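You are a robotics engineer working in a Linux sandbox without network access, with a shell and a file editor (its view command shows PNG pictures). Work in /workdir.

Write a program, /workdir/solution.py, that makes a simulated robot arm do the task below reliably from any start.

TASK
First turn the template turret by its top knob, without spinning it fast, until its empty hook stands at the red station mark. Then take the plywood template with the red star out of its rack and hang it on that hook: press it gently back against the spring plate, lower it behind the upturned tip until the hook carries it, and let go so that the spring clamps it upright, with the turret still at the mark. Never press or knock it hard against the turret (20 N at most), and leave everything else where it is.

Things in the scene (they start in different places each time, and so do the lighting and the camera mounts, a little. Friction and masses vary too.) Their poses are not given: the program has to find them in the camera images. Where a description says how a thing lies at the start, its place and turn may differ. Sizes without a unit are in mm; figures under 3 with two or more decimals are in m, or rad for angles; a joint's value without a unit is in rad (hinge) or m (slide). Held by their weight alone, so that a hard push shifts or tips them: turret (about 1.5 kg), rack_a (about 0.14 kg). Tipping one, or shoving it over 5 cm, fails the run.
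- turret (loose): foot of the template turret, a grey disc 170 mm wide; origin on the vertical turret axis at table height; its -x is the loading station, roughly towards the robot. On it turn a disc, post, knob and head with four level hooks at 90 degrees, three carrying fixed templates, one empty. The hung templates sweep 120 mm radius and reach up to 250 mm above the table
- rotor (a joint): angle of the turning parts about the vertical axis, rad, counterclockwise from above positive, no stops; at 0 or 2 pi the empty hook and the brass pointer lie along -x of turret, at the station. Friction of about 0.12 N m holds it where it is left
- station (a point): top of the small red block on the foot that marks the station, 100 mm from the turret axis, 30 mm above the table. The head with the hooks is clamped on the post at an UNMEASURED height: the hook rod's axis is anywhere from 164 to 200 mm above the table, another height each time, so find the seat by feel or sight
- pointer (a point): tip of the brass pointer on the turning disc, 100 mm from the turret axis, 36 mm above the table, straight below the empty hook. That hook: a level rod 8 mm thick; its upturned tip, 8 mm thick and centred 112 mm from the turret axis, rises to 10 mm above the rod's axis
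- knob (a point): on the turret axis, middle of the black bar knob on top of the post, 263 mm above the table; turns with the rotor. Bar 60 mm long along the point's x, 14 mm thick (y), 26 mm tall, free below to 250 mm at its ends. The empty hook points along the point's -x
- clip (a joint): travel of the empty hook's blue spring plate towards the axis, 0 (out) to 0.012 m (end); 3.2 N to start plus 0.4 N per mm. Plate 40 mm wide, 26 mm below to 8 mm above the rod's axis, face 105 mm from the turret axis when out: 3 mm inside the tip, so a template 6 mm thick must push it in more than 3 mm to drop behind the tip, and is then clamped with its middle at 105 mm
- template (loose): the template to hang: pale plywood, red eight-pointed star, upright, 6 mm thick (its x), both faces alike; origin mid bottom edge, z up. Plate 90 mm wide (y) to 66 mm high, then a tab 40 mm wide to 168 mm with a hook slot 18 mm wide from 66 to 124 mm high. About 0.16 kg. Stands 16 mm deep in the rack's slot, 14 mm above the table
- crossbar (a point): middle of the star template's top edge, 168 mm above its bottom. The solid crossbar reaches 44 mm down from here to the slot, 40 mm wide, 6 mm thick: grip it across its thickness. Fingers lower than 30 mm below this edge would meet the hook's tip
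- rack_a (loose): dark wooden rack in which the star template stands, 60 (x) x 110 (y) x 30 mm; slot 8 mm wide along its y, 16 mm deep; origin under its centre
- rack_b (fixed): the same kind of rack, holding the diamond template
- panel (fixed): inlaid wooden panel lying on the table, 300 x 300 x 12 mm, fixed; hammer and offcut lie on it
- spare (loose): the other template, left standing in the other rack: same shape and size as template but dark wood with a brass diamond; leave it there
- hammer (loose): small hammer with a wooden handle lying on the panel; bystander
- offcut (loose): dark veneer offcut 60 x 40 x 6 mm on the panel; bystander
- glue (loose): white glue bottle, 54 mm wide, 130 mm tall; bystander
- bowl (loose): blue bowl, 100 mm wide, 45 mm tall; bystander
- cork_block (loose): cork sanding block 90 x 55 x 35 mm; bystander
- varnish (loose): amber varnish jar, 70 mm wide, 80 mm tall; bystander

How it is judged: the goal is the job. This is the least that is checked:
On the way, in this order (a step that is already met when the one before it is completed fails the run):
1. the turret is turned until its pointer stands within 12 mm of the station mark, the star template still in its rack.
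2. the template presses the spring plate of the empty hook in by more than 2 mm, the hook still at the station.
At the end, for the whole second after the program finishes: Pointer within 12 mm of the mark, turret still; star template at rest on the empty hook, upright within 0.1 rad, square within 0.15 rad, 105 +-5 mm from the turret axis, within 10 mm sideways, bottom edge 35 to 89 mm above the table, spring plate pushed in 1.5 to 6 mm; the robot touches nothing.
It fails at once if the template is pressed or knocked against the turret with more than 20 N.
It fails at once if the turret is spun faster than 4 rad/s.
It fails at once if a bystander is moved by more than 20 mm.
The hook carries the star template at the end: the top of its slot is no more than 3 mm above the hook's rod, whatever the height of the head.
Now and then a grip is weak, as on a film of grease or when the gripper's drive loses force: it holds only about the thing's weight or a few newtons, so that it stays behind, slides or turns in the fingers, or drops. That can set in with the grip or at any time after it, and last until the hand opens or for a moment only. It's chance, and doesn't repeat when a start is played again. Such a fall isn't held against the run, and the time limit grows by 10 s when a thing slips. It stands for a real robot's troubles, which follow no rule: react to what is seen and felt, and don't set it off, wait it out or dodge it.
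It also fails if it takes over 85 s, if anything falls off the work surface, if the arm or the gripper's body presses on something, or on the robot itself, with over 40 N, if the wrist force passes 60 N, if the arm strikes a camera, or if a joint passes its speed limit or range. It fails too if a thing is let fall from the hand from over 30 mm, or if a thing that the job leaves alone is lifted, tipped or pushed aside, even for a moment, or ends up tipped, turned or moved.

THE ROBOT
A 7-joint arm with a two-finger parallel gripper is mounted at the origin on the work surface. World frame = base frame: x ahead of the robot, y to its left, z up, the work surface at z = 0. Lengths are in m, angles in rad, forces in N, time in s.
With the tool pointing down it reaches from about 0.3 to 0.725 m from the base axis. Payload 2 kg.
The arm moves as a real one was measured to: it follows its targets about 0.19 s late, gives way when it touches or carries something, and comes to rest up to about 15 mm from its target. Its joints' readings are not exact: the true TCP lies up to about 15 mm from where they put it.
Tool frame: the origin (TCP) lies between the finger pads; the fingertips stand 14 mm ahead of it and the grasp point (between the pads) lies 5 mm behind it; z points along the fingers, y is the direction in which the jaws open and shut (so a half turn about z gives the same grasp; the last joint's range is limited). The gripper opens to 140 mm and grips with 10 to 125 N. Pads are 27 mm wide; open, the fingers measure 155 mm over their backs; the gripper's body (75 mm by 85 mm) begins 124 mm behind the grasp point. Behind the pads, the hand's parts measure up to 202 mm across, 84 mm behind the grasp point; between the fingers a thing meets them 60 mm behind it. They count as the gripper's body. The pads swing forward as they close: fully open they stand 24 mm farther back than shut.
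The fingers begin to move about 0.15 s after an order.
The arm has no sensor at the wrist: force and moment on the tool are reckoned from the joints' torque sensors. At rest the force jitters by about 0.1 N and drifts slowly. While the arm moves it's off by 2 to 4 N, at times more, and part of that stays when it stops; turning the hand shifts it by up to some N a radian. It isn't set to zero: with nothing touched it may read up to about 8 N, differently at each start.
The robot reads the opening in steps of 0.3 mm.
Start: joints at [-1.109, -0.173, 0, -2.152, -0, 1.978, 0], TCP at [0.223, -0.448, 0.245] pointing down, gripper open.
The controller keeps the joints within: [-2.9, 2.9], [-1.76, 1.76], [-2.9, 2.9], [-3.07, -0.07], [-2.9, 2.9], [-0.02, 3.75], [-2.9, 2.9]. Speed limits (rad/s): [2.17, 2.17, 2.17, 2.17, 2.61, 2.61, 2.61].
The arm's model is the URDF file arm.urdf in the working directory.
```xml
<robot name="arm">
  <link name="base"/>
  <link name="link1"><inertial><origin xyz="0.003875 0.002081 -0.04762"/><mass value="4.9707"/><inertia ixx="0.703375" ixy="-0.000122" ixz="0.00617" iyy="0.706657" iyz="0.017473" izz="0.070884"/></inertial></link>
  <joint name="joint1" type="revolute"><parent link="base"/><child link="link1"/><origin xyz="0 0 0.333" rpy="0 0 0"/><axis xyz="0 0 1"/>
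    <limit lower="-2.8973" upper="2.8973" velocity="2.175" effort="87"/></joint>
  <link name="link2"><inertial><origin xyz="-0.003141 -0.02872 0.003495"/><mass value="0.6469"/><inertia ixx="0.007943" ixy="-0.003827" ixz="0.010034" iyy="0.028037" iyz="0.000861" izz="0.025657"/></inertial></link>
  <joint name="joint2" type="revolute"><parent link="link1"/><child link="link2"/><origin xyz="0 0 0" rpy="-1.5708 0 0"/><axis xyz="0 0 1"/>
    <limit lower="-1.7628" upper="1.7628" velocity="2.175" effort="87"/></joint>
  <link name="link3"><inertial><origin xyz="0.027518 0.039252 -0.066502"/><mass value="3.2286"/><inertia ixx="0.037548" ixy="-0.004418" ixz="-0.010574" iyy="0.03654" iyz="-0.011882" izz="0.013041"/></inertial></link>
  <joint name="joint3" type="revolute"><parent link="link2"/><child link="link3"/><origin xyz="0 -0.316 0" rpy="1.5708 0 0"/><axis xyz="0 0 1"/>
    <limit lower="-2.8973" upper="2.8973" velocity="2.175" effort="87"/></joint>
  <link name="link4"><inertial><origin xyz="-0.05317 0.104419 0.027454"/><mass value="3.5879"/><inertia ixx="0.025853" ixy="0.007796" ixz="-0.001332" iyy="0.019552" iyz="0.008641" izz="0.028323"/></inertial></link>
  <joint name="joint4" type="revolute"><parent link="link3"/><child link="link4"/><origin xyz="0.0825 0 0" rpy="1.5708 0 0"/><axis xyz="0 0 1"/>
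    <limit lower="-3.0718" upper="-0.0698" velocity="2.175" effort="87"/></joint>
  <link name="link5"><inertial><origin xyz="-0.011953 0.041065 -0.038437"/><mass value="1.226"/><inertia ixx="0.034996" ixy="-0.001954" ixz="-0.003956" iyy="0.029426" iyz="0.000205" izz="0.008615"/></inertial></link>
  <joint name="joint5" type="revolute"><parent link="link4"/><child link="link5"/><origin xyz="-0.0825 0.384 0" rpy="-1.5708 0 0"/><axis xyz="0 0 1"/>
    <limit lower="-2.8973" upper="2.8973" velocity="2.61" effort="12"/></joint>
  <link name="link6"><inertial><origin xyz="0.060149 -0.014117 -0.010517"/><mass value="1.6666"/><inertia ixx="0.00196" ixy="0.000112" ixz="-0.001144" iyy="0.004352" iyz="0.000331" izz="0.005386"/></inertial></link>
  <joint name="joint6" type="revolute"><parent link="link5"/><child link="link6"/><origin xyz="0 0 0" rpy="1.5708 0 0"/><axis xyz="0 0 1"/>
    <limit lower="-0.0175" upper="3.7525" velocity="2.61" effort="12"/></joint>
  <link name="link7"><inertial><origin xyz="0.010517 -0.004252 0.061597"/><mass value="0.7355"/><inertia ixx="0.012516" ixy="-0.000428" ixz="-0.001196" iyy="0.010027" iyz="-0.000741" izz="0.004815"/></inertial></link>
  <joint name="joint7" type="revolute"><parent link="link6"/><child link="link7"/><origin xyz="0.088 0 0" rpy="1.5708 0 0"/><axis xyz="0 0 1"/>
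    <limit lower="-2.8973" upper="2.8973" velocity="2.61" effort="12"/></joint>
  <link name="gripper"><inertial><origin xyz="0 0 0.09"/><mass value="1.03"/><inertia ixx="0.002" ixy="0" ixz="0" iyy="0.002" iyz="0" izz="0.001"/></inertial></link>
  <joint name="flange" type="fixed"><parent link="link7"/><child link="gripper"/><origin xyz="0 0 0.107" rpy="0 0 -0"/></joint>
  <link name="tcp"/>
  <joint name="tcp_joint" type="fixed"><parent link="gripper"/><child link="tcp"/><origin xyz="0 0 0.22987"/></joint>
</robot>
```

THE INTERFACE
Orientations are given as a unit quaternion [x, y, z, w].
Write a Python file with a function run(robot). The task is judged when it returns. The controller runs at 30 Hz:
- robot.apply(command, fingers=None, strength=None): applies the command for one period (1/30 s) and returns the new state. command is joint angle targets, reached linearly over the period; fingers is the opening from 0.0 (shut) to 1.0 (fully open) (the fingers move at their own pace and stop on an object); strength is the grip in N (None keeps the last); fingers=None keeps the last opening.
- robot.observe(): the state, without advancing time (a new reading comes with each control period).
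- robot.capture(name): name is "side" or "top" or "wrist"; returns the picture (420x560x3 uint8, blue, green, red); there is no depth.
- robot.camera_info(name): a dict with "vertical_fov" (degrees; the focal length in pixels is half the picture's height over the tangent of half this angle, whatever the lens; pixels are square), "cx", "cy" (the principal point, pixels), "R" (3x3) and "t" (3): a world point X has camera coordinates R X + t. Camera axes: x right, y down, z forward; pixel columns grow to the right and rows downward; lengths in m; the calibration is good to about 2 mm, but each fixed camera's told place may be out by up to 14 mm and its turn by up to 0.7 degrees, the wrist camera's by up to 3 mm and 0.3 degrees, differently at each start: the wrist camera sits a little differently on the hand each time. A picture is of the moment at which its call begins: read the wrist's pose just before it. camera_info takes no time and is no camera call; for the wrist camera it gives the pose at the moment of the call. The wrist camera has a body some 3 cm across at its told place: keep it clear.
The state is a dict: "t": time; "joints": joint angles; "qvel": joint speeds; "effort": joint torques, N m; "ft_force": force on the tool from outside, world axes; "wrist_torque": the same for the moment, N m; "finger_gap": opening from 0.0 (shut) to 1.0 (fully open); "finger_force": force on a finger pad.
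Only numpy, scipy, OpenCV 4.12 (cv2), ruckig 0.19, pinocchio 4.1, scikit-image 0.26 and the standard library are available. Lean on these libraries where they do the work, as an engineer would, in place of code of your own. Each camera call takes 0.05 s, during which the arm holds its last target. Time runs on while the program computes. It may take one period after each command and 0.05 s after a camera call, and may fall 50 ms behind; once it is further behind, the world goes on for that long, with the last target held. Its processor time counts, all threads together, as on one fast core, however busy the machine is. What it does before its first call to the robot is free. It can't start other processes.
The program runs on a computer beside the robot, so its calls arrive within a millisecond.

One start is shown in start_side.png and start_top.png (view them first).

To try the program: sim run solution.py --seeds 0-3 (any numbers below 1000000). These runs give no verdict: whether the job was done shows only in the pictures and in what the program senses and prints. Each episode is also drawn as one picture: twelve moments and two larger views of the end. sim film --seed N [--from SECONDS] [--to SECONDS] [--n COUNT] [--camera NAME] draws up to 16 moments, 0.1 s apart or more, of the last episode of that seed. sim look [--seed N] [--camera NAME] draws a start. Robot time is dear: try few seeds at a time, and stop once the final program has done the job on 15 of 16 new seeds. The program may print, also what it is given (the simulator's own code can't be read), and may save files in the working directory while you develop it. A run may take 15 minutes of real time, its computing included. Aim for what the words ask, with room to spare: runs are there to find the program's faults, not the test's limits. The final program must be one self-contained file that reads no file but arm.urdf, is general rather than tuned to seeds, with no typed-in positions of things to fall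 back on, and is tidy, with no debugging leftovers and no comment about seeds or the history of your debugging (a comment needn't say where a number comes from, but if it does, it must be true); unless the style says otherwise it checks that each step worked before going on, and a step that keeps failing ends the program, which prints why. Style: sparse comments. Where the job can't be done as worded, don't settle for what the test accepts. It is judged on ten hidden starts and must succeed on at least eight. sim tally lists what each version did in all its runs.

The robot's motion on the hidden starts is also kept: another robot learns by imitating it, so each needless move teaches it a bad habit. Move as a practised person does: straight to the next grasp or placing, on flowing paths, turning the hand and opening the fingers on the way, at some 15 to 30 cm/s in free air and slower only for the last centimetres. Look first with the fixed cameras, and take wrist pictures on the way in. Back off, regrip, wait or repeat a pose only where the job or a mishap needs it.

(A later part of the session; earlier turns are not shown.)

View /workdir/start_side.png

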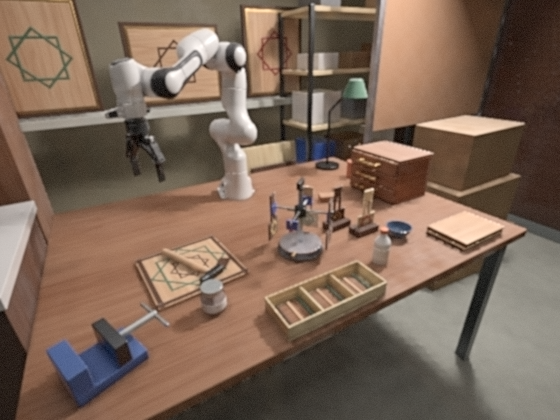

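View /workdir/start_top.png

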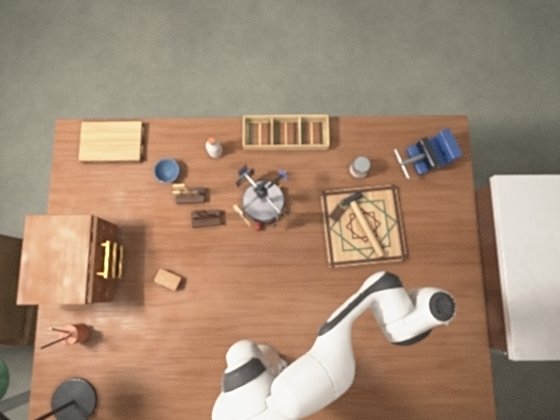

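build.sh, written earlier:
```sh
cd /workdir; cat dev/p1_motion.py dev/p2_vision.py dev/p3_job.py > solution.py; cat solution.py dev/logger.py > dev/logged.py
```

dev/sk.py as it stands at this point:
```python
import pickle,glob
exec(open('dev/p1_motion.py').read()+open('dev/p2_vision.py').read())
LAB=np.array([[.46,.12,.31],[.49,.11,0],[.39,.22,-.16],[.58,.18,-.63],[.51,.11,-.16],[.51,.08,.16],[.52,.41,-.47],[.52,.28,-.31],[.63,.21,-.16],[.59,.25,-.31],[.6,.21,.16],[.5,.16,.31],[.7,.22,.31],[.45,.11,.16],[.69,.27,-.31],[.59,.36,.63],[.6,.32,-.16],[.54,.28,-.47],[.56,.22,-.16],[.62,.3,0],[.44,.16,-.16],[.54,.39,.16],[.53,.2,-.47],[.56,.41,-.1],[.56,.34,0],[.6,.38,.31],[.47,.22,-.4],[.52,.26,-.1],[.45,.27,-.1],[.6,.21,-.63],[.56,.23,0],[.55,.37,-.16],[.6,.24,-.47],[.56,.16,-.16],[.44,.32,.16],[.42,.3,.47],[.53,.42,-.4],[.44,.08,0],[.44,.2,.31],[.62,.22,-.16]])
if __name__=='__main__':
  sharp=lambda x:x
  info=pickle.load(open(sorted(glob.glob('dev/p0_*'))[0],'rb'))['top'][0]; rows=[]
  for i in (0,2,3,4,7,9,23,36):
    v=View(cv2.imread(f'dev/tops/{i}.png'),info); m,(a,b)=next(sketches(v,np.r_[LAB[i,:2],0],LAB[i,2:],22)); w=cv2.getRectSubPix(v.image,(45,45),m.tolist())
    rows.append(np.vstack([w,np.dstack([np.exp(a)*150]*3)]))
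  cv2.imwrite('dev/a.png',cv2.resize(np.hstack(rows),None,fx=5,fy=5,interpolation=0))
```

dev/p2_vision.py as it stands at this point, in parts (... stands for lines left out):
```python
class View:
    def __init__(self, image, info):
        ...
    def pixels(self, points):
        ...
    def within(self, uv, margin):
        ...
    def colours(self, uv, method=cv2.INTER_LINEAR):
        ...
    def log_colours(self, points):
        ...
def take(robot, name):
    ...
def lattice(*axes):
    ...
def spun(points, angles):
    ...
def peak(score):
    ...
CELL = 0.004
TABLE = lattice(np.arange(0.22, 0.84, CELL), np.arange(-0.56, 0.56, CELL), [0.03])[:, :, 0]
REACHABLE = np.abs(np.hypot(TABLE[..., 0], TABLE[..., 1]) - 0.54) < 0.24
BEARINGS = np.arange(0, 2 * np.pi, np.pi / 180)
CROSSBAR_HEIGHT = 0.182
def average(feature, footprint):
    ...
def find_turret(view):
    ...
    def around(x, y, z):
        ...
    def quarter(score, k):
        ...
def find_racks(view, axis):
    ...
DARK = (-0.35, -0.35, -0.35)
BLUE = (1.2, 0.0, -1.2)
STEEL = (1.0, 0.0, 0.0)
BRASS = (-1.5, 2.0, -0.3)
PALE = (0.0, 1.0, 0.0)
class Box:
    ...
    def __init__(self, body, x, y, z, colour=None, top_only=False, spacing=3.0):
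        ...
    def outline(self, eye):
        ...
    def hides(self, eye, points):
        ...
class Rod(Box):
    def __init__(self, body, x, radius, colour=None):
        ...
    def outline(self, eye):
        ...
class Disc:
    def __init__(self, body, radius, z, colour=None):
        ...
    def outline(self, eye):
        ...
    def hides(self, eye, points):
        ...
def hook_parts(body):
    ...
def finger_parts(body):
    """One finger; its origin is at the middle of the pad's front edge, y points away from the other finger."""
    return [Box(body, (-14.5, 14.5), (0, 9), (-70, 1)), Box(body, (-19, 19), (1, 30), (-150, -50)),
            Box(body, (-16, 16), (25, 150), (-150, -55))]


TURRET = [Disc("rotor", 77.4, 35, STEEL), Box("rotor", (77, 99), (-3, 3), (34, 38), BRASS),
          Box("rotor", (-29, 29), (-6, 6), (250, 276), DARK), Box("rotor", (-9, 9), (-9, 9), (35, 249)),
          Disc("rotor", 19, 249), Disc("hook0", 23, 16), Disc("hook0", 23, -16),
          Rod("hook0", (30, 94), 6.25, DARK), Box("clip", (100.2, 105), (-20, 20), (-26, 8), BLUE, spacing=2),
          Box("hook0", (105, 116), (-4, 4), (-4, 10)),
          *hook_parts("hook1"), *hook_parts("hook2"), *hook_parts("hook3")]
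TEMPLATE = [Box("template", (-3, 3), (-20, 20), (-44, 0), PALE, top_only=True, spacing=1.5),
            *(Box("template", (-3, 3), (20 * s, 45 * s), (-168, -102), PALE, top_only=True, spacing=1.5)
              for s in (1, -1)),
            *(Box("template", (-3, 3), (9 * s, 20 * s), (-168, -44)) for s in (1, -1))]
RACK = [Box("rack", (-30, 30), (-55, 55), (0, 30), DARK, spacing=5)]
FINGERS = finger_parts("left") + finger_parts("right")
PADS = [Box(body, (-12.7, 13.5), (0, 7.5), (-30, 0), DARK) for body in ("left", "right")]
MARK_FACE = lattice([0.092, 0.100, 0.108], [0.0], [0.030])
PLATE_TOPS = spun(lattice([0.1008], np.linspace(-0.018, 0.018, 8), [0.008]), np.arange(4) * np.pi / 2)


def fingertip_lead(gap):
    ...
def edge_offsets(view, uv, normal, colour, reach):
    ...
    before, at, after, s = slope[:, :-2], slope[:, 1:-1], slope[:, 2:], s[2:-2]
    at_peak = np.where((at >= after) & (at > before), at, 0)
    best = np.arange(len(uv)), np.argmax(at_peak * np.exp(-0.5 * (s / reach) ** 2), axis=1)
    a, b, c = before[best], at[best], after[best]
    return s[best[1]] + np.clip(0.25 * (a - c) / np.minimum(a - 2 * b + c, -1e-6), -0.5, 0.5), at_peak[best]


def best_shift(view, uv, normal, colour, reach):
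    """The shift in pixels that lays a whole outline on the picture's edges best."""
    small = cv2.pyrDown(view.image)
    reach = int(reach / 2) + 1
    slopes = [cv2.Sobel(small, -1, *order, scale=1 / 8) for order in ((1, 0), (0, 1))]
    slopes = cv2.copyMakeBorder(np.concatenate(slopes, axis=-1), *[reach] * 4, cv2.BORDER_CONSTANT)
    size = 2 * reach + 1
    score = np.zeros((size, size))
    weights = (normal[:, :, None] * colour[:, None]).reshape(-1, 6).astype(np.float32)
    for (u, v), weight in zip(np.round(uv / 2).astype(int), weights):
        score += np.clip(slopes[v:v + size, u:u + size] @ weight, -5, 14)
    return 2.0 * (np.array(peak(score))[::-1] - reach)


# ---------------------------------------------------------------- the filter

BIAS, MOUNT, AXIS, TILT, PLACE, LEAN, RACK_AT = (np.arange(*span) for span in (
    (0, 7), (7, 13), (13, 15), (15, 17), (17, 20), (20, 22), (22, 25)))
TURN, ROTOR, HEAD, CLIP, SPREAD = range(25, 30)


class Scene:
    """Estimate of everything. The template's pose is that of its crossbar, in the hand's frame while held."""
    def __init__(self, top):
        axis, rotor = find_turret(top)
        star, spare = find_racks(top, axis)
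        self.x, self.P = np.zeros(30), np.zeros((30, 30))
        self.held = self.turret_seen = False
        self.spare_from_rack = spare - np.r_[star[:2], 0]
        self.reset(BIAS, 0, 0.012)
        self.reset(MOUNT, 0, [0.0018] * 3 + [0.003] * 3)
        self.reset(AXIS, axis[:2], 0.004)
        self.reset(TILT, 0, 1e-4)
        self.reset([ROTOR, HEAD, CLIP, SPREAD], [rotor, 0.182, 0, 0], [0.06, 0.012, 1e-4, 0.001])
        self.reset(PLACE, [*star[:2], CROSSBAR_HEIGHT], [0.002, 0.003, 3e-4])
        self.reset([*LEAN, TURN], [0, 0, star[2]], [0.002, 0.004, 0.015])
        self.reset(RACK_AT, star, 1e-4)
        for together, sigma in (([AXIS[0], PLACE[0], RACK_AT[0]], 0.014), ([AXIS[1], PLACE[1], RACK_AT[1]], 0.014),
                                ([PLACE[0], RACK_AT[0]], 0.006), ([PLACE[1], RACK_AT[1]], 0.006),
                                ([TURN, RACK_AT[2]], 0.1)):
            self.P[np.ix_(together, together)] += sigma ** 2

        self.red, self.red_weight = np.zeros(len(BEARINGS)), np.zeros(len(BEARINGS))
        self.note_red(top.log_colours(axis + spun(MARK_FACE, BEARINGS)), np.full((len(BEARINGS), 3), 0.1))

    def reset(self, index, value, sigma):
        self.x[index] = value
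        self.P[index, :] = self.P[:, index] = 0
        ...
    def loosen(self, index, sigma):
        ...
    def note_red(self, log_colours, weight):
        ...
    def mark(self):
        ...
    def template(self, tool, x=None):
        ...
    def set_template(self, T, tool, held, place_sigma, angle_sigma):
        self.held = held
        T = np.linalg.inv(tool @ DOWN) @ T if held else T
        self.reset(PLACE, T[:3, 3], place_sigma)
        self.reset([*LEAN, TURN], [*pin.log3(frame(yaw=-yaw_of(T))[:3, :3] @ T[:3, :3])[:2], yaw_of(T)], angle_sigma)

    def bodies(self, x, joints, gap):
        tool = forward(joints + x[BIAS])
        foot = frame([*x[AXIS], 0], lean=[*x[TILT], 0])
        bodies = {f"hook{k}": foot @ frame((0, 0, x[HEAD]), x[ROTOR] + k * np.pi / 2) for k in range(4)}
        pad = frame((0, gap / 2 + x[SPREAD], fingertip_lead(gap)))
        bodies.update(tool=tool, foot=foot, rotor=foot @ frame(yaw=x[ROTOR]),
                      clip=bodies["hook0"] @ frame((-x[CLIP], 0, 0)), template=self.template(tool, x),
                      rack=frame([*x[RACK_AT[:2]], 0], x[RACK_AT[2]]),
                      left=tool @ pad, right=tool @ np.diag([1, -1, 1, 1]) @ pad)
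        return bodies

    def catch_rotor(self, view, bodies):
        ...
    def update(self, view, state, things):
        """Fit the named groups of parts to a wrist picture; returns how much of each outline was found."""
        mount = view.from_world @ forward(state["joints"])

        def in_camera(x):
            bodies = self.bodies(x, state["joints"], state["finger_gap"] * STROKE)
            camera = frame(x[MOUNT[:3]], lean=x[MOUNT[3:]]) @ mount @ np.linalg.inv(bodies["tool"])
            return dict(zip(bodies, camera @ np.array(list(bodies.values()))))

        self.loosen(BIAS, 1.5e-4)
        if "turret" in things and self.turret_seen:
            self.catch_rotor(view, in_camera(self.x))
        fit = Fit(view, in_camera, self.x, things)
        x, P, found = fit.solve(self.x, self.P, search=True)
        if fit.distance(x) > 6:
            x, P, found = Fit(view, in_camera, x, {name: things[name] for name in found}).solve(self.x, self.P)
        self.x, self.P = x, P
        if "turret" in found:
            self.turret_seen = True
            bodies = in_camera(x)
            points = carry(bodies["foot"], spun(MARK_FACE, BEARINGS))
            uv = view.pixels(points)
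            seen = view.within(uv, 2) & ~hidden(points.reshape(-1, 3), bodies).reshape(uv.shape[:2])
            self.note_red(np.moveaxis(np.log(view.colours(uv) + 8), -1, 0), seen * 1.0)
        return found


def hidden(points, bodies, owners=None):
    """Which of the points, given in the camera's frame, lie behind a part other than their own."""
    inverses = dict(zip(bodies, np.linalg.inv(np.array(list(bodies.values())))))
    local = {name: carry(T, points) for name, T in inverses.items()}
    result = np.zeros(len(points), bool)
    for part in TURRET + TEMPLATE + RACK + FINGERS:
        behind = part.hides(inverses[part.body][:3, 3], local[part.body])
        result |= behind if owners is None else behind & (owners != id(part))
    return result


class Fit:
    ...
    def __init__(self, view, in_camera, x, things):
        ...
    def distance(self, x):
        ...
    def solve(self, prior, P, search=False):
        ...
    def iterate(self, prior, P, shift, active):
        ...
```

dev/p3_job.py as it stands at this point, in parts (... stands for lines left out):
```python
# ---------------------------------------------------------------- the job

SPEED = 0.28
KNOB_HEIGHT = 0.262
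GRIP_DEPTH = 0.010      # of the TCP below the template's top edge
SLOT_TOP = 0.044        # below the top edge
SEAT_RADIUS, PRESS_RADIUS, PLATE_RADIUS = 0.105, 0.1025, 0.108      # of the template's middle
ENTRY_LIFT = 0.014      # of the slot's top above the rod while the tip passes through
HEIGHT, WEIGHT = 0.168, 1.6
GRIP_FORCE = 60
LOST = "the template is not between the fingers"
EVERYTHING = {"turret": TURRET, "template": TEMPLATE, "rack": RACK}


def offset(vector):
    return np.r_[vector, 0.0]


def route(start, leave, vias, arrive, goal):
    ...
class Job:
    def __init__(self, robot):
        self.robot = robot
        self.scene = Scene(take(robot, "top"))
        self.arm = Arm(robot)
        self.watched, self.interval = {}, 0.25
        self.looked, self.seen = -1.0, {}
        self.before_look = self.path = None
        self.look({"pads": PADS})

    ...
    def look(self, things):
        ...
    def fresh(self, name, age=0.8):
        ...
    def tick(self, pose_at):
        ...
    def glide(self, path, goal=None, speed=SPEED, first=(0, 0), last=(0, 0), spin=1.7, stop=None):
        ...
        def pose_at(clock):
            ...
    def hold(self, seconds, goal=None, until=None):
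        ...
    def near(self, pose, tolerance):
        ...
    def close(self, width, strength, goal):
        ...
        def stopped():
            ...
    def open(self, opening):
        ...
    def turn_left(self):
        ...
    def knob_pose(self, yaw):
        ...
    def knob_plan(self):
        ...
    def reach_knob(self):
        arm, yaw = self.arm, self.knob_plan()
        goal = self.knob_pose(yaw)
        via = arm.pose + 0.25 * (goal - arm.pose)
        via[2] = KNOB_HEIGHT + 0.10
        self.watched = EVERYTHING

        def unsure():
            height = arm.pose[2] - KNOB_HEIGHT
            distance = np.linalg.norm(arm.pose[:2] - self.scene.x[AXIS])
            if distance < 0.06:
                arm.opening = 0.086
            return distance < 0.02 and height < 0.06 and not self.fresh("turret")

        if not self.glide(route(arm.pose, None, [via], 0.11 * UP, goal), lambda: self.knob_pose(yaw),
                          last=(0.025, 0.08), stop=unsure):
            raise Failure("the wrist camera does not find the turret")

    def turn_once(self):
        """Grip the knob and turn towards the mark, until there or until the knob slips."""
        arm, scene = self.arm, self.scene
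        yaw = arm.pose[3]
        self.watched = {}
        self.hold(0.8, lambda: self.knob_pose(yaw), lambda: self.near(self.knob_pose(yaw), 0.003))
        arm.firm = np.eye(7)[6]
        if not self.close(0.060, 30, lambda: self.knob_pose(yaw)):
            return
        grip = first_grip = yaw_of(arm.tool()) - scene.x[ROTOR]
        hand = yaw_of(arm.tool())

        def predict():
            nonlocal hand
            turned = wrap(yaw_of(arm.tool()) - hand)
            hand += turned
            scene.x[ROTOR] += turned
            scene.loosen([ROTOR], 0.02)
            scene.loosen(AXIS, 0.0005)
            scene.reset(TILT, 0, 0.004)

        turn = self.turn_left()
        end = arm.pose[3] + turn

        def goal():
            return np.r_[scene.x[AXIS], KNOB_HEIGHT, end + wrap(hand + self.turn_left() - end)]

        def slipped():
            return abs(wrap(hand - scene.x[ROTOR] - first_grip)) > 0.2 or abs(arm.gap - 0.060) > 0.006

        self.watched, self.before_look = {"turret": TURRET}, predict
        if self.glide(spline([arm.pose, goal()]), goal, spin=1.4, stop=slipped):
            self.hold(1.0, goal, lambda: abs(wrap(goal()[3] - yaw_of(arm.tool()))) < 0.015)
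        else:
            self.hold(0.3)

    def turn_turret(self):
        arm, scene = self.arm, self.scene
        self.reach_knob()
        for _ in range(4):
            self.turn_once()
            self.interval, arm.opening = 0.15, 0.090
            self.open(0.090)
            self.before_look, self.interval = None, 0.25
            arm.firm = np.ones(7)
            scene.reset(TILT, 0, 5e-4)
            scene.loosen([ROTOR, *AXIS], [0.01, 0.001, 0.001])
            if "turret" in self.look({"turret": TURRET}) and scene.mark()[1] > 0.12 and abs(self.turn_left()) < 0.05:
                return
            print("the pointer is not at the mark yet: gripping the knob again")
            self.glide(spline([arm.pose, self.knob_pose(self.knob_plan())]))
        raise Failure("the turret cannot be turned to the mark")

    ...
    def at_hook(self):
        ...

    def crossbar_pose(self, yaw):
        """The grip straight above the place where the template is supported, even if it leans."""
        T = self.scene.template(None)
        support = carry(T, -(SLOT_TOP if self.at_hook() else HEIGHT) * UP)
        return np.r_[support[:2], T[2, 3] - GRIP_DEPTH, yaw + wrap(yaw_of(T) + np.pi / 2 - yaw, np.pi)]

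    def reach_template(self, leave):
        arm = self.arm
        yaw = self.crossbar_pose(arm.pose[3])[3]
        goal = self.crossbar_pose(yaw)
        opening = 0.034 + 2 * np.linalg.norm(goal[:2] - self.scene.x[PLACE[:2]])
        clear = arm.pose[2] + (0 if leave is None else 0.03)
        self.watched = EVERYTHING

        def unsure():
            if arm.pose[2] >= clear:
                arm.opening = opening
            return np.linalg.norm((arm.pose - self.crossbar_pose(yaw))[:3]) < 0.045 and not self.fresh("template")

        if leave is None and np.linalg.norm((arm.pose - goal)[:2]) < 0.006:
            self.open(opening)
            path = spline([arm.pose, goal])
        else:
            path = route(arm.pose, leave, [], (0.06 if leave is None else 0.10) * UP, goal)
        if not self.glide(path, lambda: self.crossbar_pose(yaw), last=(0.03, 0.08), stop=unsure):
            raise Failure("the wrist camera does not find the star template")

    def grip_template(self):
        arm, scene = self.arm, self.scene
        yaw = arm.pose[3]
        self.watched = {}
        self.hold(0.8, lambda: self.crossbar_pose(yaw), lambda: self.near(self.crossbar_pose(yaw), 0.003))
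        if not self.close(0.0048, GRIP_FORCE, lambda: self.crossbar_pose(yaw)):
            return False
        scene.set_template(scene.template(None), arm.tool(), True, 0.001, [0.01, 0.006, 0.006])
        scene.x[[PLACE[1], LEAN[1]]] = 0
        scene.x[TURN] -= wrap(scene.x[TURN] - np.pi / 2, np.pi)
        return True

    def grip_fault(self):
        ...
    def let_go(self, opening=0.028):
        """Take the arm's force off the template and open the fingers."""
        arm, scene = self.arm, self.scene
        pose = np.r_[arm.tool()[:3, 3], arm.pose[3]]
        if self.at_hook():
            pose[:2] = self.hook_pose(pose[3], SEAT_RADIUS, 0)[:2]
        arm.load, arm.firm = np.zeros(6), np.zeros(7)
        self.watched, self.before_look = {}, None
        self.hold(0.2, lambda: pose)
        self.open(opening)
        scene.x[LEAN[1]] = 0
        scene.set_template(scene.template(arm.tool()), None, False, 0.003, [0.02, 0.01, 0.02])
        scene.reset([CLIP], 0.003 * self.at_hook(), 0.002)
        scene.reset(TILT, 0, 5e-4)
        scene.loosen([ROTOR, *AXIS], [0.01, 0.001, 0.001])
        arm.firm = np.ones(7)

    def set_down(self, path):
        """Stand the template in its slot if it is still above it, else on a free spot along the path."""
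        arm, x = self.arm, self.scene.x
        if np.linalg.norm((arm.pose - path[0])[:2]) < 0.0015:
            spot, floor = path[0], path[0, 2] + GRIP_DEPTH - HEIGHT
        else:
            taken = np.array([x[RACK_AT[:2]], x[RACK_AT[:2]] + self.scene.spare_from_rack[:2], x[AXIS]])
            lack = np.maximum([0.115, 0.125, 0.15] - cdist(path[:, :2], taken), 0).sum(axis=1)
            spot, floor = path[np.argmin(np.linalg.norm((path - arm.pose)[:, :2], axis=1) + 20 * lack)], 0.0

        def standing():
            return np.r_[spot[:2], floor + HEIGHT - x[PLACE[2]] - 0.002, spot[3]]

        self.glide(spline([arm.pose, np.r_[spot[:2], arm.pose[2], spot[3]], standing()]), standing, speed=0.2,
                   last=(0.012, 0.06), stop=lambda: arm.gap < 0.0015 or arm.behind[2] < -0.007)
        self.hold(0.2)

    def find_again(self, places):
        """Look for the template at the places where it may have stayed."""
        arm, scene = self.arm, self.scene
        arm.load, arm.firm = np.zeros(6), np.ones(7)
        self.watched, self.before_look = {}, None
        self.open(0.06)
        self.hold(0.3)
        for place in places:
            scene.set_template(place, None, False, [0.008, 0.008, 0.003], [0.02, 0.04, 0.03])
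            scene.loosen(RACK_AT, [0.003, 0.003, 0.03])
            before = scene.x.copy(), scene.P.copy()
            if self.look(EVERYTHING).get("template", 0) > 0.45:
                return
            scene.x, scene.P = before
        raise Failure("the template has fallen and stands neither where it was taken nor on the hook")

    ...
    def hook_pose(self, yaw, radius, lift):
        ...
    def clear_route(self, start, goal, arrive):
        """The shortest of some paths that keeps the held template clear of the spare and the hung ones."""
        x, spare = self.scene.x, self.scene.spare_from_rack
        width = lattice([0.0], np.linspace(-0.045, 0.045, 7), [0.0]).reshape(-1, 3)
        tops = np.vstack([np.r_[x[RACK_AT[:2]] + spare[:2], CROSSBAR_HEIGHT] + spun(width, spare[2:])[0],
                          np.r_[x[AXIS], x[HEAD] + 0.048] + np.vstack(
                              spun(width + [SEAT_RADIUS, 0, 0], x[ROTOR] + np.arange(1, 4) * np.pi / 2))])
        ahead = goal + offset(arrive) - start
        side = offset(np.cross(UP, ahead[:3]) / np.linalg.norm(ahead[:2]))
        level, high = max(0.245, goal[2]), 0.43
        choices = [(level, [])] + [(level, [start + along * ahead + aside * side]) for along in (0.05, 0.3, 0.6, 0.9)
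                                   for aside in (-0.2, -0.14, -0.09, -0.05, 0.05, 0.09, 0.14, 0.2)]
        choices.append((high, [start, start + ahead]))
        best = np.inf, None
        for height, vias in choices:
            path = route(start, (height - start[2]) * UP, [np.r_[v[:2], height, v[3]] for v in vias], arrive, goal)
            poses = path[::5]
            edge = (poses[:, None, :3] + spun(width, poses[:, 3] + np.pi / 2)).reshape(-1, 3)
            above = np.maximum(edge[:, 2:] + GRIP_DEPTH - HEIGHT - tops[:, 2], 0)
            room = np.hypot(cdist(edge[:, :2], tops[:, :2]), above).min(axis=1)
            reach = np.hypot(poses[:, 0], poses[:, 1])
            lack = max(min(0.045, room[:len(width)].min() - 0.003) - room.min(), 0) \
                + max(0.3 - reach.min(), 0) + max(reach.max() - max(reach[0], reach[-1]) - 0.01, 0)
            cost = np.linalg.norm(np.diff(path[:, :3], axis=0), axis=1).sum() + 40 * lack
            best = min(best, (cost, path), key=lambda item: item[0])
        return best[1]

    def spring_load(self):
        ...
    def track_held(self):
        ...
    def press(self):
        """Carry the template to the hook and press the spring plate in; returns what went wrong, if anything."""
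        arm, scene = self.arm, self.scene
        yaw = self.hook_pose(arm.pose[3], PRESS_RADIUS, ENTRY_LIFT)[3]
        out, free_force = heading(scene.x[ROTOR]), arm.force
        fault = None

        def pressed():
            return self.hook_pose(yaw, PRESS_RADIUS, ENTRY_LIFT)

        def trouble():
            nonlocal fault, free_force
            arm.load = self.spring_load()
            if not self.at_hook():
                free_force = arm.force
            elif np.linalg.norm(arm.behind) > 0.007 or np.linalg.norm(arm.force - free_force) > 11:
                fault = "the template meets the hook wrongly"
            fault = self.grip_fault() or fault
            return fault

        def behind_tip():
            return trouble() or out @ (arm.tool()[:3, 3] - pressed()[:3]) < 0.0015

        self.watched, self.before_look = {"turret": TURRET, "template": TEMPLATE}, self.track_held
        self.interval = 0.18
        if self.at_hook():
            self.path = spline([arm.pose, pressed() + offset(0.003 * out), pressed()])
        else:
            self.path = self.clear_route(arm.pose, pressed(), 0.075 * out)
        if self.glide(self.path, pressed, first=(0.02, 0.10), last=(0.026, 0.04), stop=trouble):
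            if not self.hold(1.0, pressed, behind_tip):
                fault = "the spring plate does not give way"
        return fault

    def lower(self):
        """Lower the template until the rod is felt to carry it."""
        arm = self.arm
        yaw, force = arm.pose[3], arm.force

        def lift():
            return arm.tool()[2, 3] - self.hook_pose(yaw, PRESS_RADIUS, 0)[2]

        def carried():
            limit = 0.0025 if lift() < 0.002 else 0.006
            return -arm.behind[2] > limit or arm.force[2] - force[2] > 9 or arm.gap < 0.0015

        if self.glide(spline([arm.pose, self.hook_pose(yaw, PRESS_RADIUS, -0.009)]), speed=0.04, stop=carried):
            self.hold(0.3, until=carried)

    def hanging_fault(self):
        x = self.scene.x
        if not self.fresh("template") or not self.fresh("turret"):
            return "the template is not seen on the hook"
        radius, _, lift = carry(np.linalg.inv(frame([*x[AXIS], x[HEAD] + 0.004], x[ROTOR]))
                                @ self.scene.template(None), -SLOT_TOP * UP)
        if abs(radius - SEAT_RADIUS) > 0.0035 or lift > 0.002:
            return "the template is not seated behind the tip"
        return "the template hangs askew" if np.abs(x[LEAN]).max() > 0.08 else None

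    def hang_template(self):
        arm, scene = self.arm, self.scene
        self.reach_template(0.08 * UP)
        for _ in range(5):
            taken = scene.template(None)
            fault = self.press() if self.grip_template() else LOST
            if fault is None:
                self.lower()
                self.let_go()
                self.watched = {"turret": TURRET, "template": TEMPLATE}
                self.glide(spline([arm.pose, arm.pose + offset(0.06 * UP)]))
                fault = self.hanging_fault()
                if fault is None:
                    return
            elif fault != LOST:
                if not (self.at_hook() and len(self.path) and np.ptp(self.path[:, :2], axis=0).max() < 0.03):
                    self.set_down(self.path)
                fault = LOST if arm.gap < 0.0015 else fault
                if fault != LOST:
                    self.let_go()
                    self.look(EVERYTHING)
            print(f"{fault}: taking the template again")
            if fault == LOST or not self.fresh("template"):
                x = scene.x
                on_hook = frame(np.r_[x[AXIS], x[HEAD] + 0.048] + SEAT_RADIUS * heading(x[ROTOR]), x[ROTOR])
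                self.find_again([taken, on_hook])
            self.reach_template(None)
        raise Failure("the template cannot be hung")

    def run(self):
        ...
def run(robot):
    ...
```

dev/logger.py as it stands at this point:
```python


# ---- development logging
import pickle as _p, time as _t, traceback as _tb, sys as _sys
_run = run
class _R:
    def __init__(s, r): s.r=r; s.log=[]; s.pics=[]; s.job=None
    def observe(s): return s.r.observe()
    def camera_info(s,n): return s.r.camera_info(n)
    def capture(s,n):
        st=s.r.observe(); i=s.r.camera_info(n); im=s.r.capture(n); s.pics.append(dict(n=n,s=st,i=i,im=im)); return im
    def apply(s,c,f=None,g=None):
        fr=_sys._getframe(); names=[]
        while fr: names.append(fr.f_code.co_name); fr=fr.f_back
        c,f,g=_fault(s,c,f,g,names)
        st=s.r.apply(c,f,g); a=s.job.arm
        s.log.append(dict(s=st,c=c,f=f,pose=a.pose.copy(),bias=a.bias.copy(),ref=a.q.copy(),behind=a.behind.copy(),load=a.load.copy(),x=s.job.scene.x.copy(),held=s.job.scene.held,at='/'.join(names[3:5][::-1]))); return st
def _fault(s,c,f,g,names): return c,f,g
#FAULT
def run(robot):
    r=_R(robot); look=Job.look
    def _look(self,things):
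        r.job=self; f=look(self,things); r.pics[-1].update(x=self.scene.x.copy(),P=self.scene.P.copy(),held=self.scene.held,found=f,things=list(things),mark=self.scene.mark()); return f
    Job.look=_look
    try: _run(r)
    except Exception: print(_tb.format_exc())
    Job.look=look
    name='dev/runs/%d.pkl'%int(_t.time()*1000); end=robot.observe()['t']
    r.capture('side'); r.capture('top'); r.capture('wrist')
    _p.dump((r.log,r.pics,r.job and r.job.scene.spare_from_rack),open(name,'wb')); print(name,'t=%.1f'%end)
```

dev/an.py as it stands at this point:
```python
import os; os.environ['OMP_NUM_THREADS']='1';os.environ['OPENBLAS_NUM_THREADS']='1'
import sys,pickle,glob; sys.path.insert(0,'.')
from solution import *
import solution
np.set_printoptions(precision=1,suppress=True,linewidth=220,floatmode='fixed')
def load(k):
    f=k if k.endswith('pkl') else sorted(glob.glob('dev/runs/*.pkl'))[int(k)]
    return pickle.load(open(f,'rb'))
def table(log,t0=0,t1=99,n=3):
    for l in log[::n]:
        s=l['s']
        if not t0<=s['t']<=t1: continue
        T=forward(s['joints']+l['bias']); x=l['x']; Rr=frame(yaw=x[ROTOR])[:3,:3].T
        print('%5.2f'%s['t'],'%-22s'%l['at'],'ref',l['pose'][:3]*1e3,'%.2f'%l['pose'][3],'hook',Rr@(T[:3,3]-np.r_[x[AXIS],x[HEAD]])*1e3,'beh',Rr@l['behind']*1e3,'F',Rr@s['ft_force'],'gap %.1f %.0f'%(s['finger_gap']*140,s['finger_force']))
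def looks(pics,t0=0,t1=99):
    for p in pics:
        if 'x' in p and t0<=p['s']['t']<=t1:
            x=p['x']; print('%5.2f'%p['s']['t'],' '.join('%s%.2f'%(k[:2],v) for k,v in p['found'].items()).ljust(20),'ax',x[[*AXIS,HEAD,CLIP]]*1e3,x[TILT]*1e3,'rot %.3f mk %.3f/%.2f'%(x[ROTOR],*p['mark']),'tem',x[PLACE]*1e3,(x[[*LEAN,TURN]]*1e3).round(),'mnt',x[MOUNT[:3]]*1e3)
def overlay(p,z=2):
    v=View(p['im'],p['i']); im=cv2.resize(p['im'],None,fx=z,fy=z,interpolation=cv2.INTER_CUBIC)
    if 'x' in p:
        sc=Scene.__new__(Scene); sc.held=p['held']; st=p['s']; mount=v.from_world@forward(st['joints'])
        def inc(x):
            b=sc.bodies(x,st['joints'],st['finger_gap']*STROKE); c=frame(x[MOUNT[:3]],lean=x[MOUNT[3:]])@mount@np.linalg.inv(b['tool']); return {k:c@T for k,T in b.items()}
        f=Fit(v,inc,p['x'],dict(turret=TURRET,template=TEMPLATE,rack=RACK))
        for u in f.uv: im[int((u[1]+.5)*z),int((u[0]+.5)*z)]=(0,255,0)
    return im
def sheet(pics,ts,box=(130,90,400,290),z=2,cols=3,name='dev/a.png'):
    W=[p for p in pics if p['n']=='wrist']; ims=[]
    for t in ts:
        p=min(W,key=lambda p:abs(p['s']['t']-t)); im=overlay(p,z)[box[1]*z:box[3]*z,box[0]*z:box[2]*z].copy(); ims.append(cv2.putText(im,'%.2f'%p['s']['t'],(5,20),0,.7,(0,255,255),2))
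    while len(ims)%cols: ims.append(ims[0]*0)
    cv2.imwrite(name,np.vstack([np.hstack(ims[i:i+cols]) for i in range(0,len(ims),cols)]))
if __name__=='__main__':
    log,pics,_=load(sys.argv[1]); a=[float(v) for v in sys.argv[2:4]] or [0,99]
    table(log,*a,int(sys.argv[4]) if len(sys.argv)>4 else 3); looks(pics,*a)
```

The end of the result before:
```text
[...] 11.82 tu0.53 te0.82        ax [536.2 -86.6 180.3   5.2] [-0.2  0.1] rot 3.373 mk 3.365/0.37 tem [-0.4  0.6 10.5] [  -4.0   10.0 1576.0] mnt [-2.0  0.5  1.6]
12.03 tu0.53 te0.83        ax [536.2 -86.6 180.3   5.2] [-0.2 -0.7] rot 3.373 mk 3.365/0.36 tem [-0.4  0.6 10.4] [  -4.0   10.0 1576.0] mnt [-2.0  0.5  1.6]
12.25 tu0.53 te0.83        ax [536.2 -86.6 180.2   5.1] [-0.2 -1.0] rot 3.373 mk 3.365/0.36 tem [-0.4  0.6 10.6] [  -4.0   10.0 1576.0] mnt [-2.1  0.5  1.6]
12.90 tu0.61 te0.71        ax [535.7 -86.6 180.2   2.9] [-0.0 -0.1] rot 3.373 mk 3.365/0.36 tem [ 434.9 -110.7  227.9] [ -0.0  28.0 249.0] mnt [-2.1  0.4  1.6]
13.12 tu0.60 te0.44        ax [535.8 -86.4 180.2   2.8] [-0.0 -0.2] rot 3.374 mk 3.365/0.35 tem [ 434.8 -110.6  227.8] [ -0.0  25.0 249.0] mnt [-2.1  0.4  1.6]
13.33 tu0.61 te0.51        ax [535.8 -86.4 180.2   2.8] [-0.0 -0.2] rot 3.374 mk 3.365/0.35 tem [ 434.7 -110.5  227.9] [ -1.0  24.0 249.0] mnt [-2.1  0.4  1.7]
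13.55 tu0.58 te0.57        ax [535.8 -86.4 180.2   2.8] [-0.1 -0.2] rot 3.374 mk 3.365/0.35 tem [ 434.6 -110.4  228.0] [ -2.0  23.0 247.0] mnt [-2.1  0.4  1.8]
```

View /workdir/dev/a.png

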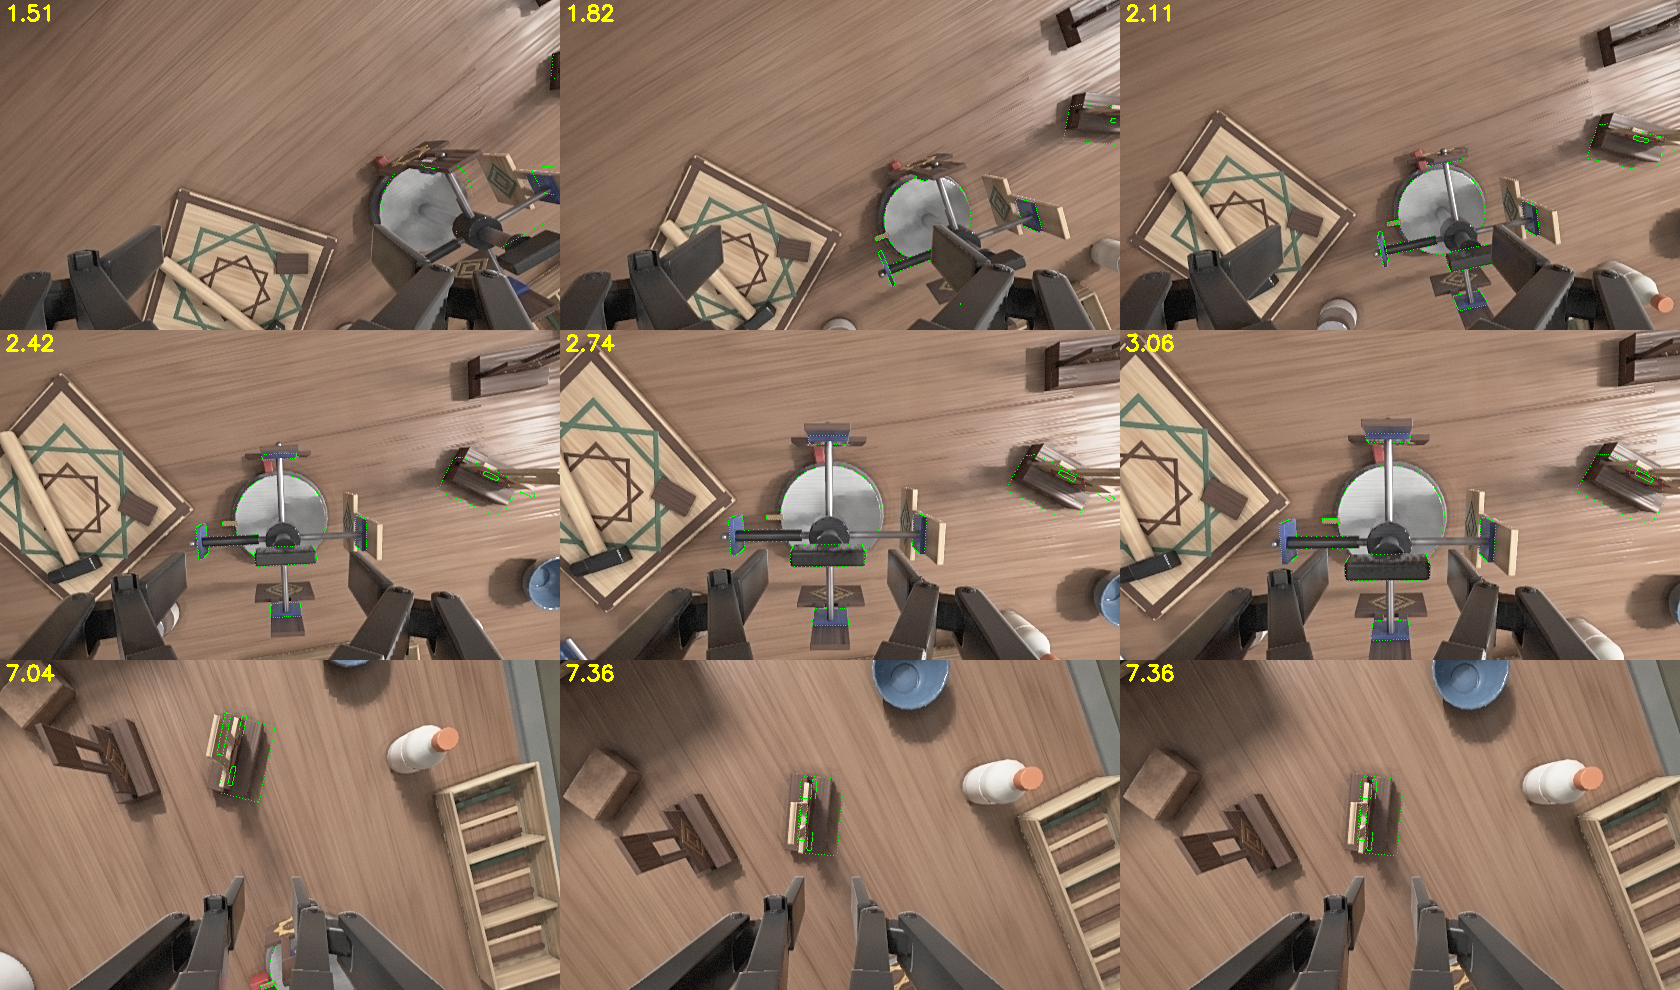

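```bash
cd /workdir; python - <<'E'
s=open('dev/p2_vision.py').read()
s=s.replace('''RACK = [Box("rack", (-30, 30), (-55, 55), (0, 30), DARK, spacing=5)]\n''','')
s=s.replace("TURRET + TEMPLATE + RACK + FINGERS","TURRET + TEMPLATE + FINGERS")
s=s.replace('''                      rack=frame([*x[RACK_AT[:2]], 0], x[RACK_AT[2]]),\n''','')
a=s.index("BIAS, MOUNT, AXIS"); b=s.index("        self.red, self.red_weight")
s=s[:a]+'''BIAS, MOUNT, AXIS, TILT, PLACE, LEAN = np.split(np.arange(22), [7, 13, 15, 17, 20])
TURN, ROTOR, HEAD, CLIP, SPREAD = range(22, 27)
# What can be fitted: its parts and the share of their visible outline that must be found.
THINGS = {"turret": (TURRET, 0.35), "template": (TEMPLATE, 0.4), "pads": (PADS, 0.25)}


class Scene:
    """Estimate of everything. The template's pose is that of its crossbar, in the hand's frame while held."""

    def __init__(self, top):
        axis, rotor = find_turret(top)
        self.rack, self.spare = find_racks(top, axis)
        self.x, self.P = np.zeros(27), np.zeros((27, 27))
        self.held = self.turret_seen = False
        self.reset(BIAS, 0, 0.012)
        self.reset(MOUNT, 0, [0.0018] * 3 + [0.003] * 3)
        self.reset(AXIS, axis[:2], 0.004)
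        self.reset(TILT, 0, 1e-4)
        self.reset([ROTOR, HEAD, CLIP, SPREAD], [rotor, 0.182, 0, 0], [0.06, 0.012, 1e-4, 0.001])
        self.reset(PLACE, [*self.rack[:2], CROSSBAR_HEIGHT], [0.007, 0.007, 3e-4])
        self.reset([*LEAN, TURN], [0, 0, self.rack[2]], [0.002, 0.004, 0.15])
        # The top camera's own error shifts both things alike.
        for together in zip(AXIS, PLACE):
            self.P[np.ix_(together, together)] += 0.014 ** 2

'''+s[b:]
a=s.index("        fit = Fit(view, in_camera, self.x"); b=s.index('        if "turret" in found:')
s=s[:a]+'''        return [name for name in things if self.fit(view, in_camera, name)]

    def fit(self, view, in_camera, name):
        parts, needed = THINGS[name]
        outline = Outline(view, in_camera, self.x, parts)
        if len(outline.uv) < 12:
            return False
        doubt = outline.doubt(self.P)
        if doubt > 6 and outline.share < 0.4:
            return False
        x, P, found = outline.solve(self.x, self.P, outline.search(min(2.5 * doubt, 60)) if doubt > 3 else 0)
        if outline.distance(x) > 4:
            outline = Outline(view, in_camera, x, parts)
            x, P, found = outline.solve(self.x, self.P, 0)
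        DEBUG[name] = found
        if found < needed:
            if outline.share > 0.5 and not self.held:
                self.doubt_more(name)
            return False
        self.x, self.P = x, P
        if name == "turret":
            self.turret_seen = True
            self.note_mark(view, in_camera(x))
        return True

    def doubt_more(self, name):
        if name == "turret":
            self.loosen([*AXIS, ROTOR, HEAD], [0.005, 0.005, 0.04, 0.004])
        elif name == "template":
            self.loosen([*PLACE[:2], TURN], [0.005, 0.005, 0.06])

    def note_mark(self, view, bodies):
        points = carry(bodies["foot"], spun(MARK_FACE, BEARINGS))
        uv = view.pixels(points)
        seen = view.within(uv, 2) & ~hidden(points.reshape(-1, 3), bodies).reshape(uv.shape[:2])
        self.note_red(np.moveaxis(np.log(view.colours(uv) + 8), -1, 0), seen * 1.0)


DEBUG = {}
def hidden(points, bodies, owners=None):
    """Which of the points, given in the camera's frame, lie behind a part other than their own."""
    inverses = dict(zip(bodies, np.linalg.inv(np.array(list(bodies.values())))))
    local = {name: carry(T, points) for name, T in inverses.items()}
    result = np.zeros(len(points), bool)
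    for part in TURRET + TEMPLATE + FINGERS:
        behind = part.hides(inverses[part.body][:3, 3], local[part.body])
        result |= behind if owners is None else behind & (owners != id(part))
    return result


class Outline:
    """The visible outline of some parts in one picture, linearised in the estimate x."""

    def __init__(self, view, in_camera, x, parts):
        self.view, self.x = view, x
        bodies = in_camera(x)
        rows = []
        for part in (p for p in parts if p.colour):
            edges = part.outline(np.linalg.inv(bodies[part.body])[:3, 3])
            rows.append([edges] + [np.repeat([label], len(edges), axis=0)
                                   for label in (list(bodies).index(part.body), id(part), part.colour)])
        edges, body, owner, colour = map(np.concatenate, zip(*rows))
        poses = np.array(list(bodies.values()))[body]
        point, tangent, inward = np.einsum("nij,nkj->kni", poses[:, :3, :3], edges)
        point += poses[:, :3, 3]
        uv = view.pixels(point)
        normal = (view.pixels(point + 1e-3 * tangent) - uv)[:, ::-1] * [1, -1]
        normal *= np.sign(((view.pixels(point + 1e-3 * inward) - uv) * normal).sum(axis=1, keepdims=True))
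        normal /= np.linalg.norm(normal, axis=1, keepdims=True) + 1e-12
        keep = view.within(uv, 5) & (parts is PADS or ~hidden(point, bodies, owner))
        self.share = keep.mean()
        self.uv, self.normal, self.colour = uv[keep], normal[keep], colour[keep]

        nudged = np.array([list(in_camera(x + step).values()) for step in 1e-6 * np.eye(len(x))])
        points = np.einsum("snij,nj->sni", nudged[:, body[keep], :3], np.c_[edges[keep, 0], np.ones(keep.sum())])
        self.J = np.moveaxis(view.pixels(points) - self.uv, 0, -1) / 1e-6
        self.H = np.einsum("ni,nis->ns", self.normal, self.J)

    def distance(self, x):
        return np.abs(self.J @ (x - self.x)).max()

    def doubt(self, P):
        """How many pixels the whole outline may be off."""
        J = self.J.mean(axis=0)
        return np.sqrt(np.trace(J @ P @ J.T))

    def search(self, reach):
        """The shift in pixels that lays the whole outline on the picture's edges best."""
        small = cv2.pyrDown(self.view.image)
        reach = int(reach / 2) + 1
        slopes = [cv2.Sobel(small, -1, *order, scale=1 / 8) for order in ((1, 0), (0, 1))]
        slopes = cv2.copyMakeBorder(np.concatenate(slopes, axis=-1), *[reach] * 4, cv2.BORDER_CONSTANT)
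        size = 2 * reach + 1
        score = np.zeros((size, size))
        weights = (self.normal[:, :, None] * self.colour[:, None]).reshape(-1, 6).astype(np.float32)
        for (u, v), weight in zip(np.round(self.uv[::2] / 2).astype(int), weights[::2]):
            score += np.clip(slopes[v:v + size, u:u + size] @ weight, -5, 14)
        return 2.0 * (np.array(peak(score))[::-1] - reach)

    def solve(self, prior, P, shift):
        """Robust Kalman update; also returns the share of the outline that was found."""
        if len(self.uv) < 12:
            return prior, P, 0.0
        information = np.linalg.inv(P)
        for reach in (6, 4, 2.5, 2):
            miss, strength = edge_offsets(self.view, self.uv + shift, self.normal, self.colour, reach)
            wanted = miss + (shift * self.normal).sum(axis=1) + self.H @ (self.x - prior)
            for _ in range(3):
                weight = np.clip(strength / 20, 0, 1) ** 2 / (1 + (miss / (0.45 * reach)) ** 2) ** 2
                posterior = np.linalg.inv(information + self.H.T @ (weight[:, None] * self.H))
                change = posterior @ self.H.T @ (weight * wanted)
                miss = wanted - self.H @ change
            shift = self.J @ (prior + change - self.x)
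        return prior + change, (posterior + posterior.T) / 2, weight.mean()

'''
a=s.index("def best_shift"); b=s.index("# ---------------------------------------------------------------- the filter")
s=s[:a]+s[b:]
s=s.replace('"""Fit the named groups of parts to a wrist picture; returns how much of each outline was found."""','"""Fit the named things to a wrist picture; returns the names of those that were found."""')
s=s.replace("        self.held = held\n","        self.held = held\n")
open('dev/p2_vision.py','w').write(s)

s=open('dev/p3_job.py').read()
s=s.replace('EVERYTHING = {"turret": TURRET, "template": TEMPLATE, "rack": RACK}','BOTH = ("turret", "template")')
s=s.replace('{"turret": TURRET, "template": TEMPLATE}','BOTH').replace('{"turret": TURRET}','["turret"]').replace('{"pads": PADS}','["pads"]').replace("self.watched = {}","self.watched = ()").replace("self.before_look = {}, None","self.before_look = (), None").replace("self.interval = {}, 0.25","self.interval = (), 0.25")
s=s.replace("self.watched = EVERYTHING\n\n        def unsure():\n            height","self.watched = [\"turret\"]\n\n        def unsure():\n            height")
s=s.replace('''        self.watched = EVERYTHING

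        def unsure():
            if arm.pose[2] >= clear:
                arm.opening = opening
            return np.linalg.norm((arm.pose - self.crossbar_pose(yaw))[:3]) < 0.045 and not self.fresh("template")
''','''        self.interval = 0.18

        def unsure():
            if arm.pose[2] >= clear:
                arm.opening = opening
            distance = np.linalg.norm((arm.pose - self.crossbar_pose(yaw))[:3])
            self.watched = ["template"] if distance < 0.24 else ["turret"]
            return distance < 0.04 and not self.fresh("template")
''')
s=s.replace('if self.look(EVERYTHING).get("template", 0) > 0.45:','if self.look(["template"]):').replace("self.look(EVERYTHING)",'self.look(["template"])')
s=s.replace("            scene.loosen(RACK_AT, [0.003, 0.003, 0.03])\n","").replace("            before = scene.x.copy(), scene.P.copy()\n","").replace("            scene.x, scene.P = before\n","")
s=s.replace("x[RACK_AT[:2]], x[RACK_AT[:2]] + self.scene.spare_from_rack[:2], x[AXIS]","self.scene.rack[:2], self.scene.spare[:2], x[AXIS]")
s=s.replace("self.scene.spare_from_rack","self.scene.spare").replace("x[RACK_AT[:2]] + spare[:2]","spare[:2]")
s=s.replace('''        self.reach_template(0.08 * UP)
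''','''        self.reach_template(0.08 * UP)
        # The wrist camera has now told how far the top camera's fix of the racks was out.
        correction = np.r_[scene.x[PLACE[:2]] - scene.rack[:2], 0]
        scene.rack, scene.spare = scene.rack + correction, scene.spare + correction
''')
s=s.replace('''        yaw = self.crossbar_pose(arm.pose[3])[3]
        goal = self.crossbar_pose(yaw)
''','''        goal = self.crossbar_pose(arm.pose[3])
        twist = goal[3] - np.arctan2(goal[1], goal[0])
        goal[3] -= np.pi * np.sign(twist) * (abs(twist) > 2.65)
        yaw = goal[3]
''')
a=s.index("    def lower(self)"); b=s.index("    def hanging_fault")
s=s[:a]+'''    def lower(self):
        """Lower the template until the rod is felt to carry it."""
        arm = self.arm
        yaw, force, load = arm.pose[3], arm.force, arm.load
        heights = deque([np.inf], maxlen=4)

        def carried():
            heights.append(arm.tool()[2, 3])
            lift = heights[-1] - self.hook_pose(yaw, PRESS_RADIUS, 0)[2]
            arm.load = arm.load + 0.4 * (load + np.r_[PLATE_DRAG * UP, 0, 0, 0] - arm.load)
            stalled = np.ptp(heights) < 0.0004 and -arm.behind[2] > (0.0015 if lift < 0.002 else 0.006)
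            return stalled or arm.force[2] - force[2] > 10 or arm.gap < 0.0015

        path = spline([arm.pose, self.hook_pose(yaw, PRESS_RADIUS, -0.009)])
        if self.glide(path, speed=0.03, last=(0.014, 0.014), stop=carried):
            self.hold(0.3, until=carried)

'''+s[b:]
s=s.replace("ENTRY_LIFT = 0.014","ENTRY_LIFT = 0.012").replace("GRIP_FORCE = 60\n","GRIP_FORCE = 60\nPLATE_DRAG = 2.5\n").replace("0.075 * out","0.085 * out")
open('dev/p3_job.py','w').write(s)
s=open('dev/logger.py').read()
s=s.replace("r.job=self; f=look","r.job=self; DEBUG.clear(); f=look").replace("found=f,","found={k:v*(1 if k in f else -1) for k,v in DEBUG.items()},").replace("spare_from_rack","spare")
open('dev/logger.py','w').write(s)
s=open('dev/an.py').read()
s=s.replace("f=Fit(v,inc,p['x'],dict(turret=TURRET,template=TEMPLATE,rack=RACK))","f=Outline(v,inc,p['x'],TURRET+TEMPLATE)")
open('dev/an.py','w').write(s)
E
sh dev/build.sh
cat > dev/replay.py <<'E'
import sys,time,copy; sys.path.insert(0,'dev')
from an import *
from multiprocessing import Pool
cv2.setNumThreads(1)
def one(f):
    log,pics,_=load(f); rng=np.random.default_rng(0); base=Scene(View(pics[0]['im'],pics[0]['i'])); out=[]; tm=[]; sup={'turret':[],'template':[]}
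    tk=next(l['s']['t'] for l in log if 'close' in l['at']); tt=next((l['s']['t'] for l in log if 'reach_template' in l['at']),99); tg=next((l['s']['t'] for l in log if l['held']),99)
    tr=next((p['x'][ROTOR-int(0)] for p in pics if 'x' in p and p['s']['t']>tt and len(p['x'])==27),None)
    for trial in range(8):
        s=copy.deepcopy(base); k=trial>0; c=rng.normal(0,.008,2)*k
        s.x[AXIS]+=c+rng.normal(0,.003,2)*k; s.x[PLACE[:2]]+=c+rng.normal(0,.006,2)*k; s.x[ROTOR]+=rng.normal(0,.07)*k; s.x[TURN]+=rng.normal(0,.12)*k; last=0
        for p in pics[1:-3]:
            t=p['s']['t']
            if t<tk: th=['pads'] if p is pics[1] else ['turret']
            elif tt<t<tg and np.linalg.norm(forward(p['s']['joints'])[:3,3]-s.x[PLACE])<.26: th=['template']
            else: continue
            DEBUG.clear(); t0=time.process_time(); fo=s.update(View(p['im'],p['i']),p['s'],th); tm.append(time.process_time()-t0)
            for n in sup:
                if n in DEBUG: sup[n].append(DEBUG[n])
            if fo==['template']: last+=1
            if t<tk: K=(np.linalg.inv(forward(p['s']['joints']+s.x[BIAS]))@np.r_[s.x[AXIS],s.x[HEAD],1])[:3]
        T=np.linalg.inv(forward(p['s']['joints']+s.x[BIAS]))@s.template(None)
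        out.append(np.r_[K*1e3,s.x[ROTOR]*100,T[:3,3]*1e3,s.x[TURN]*100,last])
    o=np.array(out); return f[-9:-4],'dev',np.abs(o-np.median(o,0)).max(0)[:-1],'n',o[:,-1].min(),'ms',np.percentile(tm,[50,100])*1e3,*[np.percentile(v,[0,10,50])*100 for v in sup.values() if v]
for r in Pool(4).map(one,sorted(glob.glob('dev/runs/*'))[-int(sys.argv[1]):]): print(*r)
E
python dev/replay.py 5
```

```text
58343 dev [0.1 0.0 8.5 1.4 0.4 0.2 0.5 1.0] n 1.0 ms [ 9.2 37.6] [40.2 40.6 57.3] [11.2 84.9 86.7]
76809 dev [0.1 0.0 0.6 0.9 6.4 0.7 0.5 0.8] n 2.0 ms [14.8 38.4] [48.2 52.9 56.8] [62.9 80.7 90.4]
89732 dev [ 0.0  0.0  0.0  1.0  0.5  0.8  0.2 26.6] n 0.0 ms [ 7.3 33.6] [22.8 26.0 65.7] [19.7 29.3 57.9]
90984 dev [ 0.2  0.0  0.2  0.5  0.4  2.1  0.6 18.3] n 0.0 ms [ 9.2 41.8] [13.7 39.3 55.5] [16.8 27.8 74.4]
02543 dev [ 1.2  0.2  0.3  1.7 16.3  2.0  1.2  1.4] n 2.0 ms [ 9.8 37.5] [25.9 51.1 55.7] [14.2 39.9 83.9]
```

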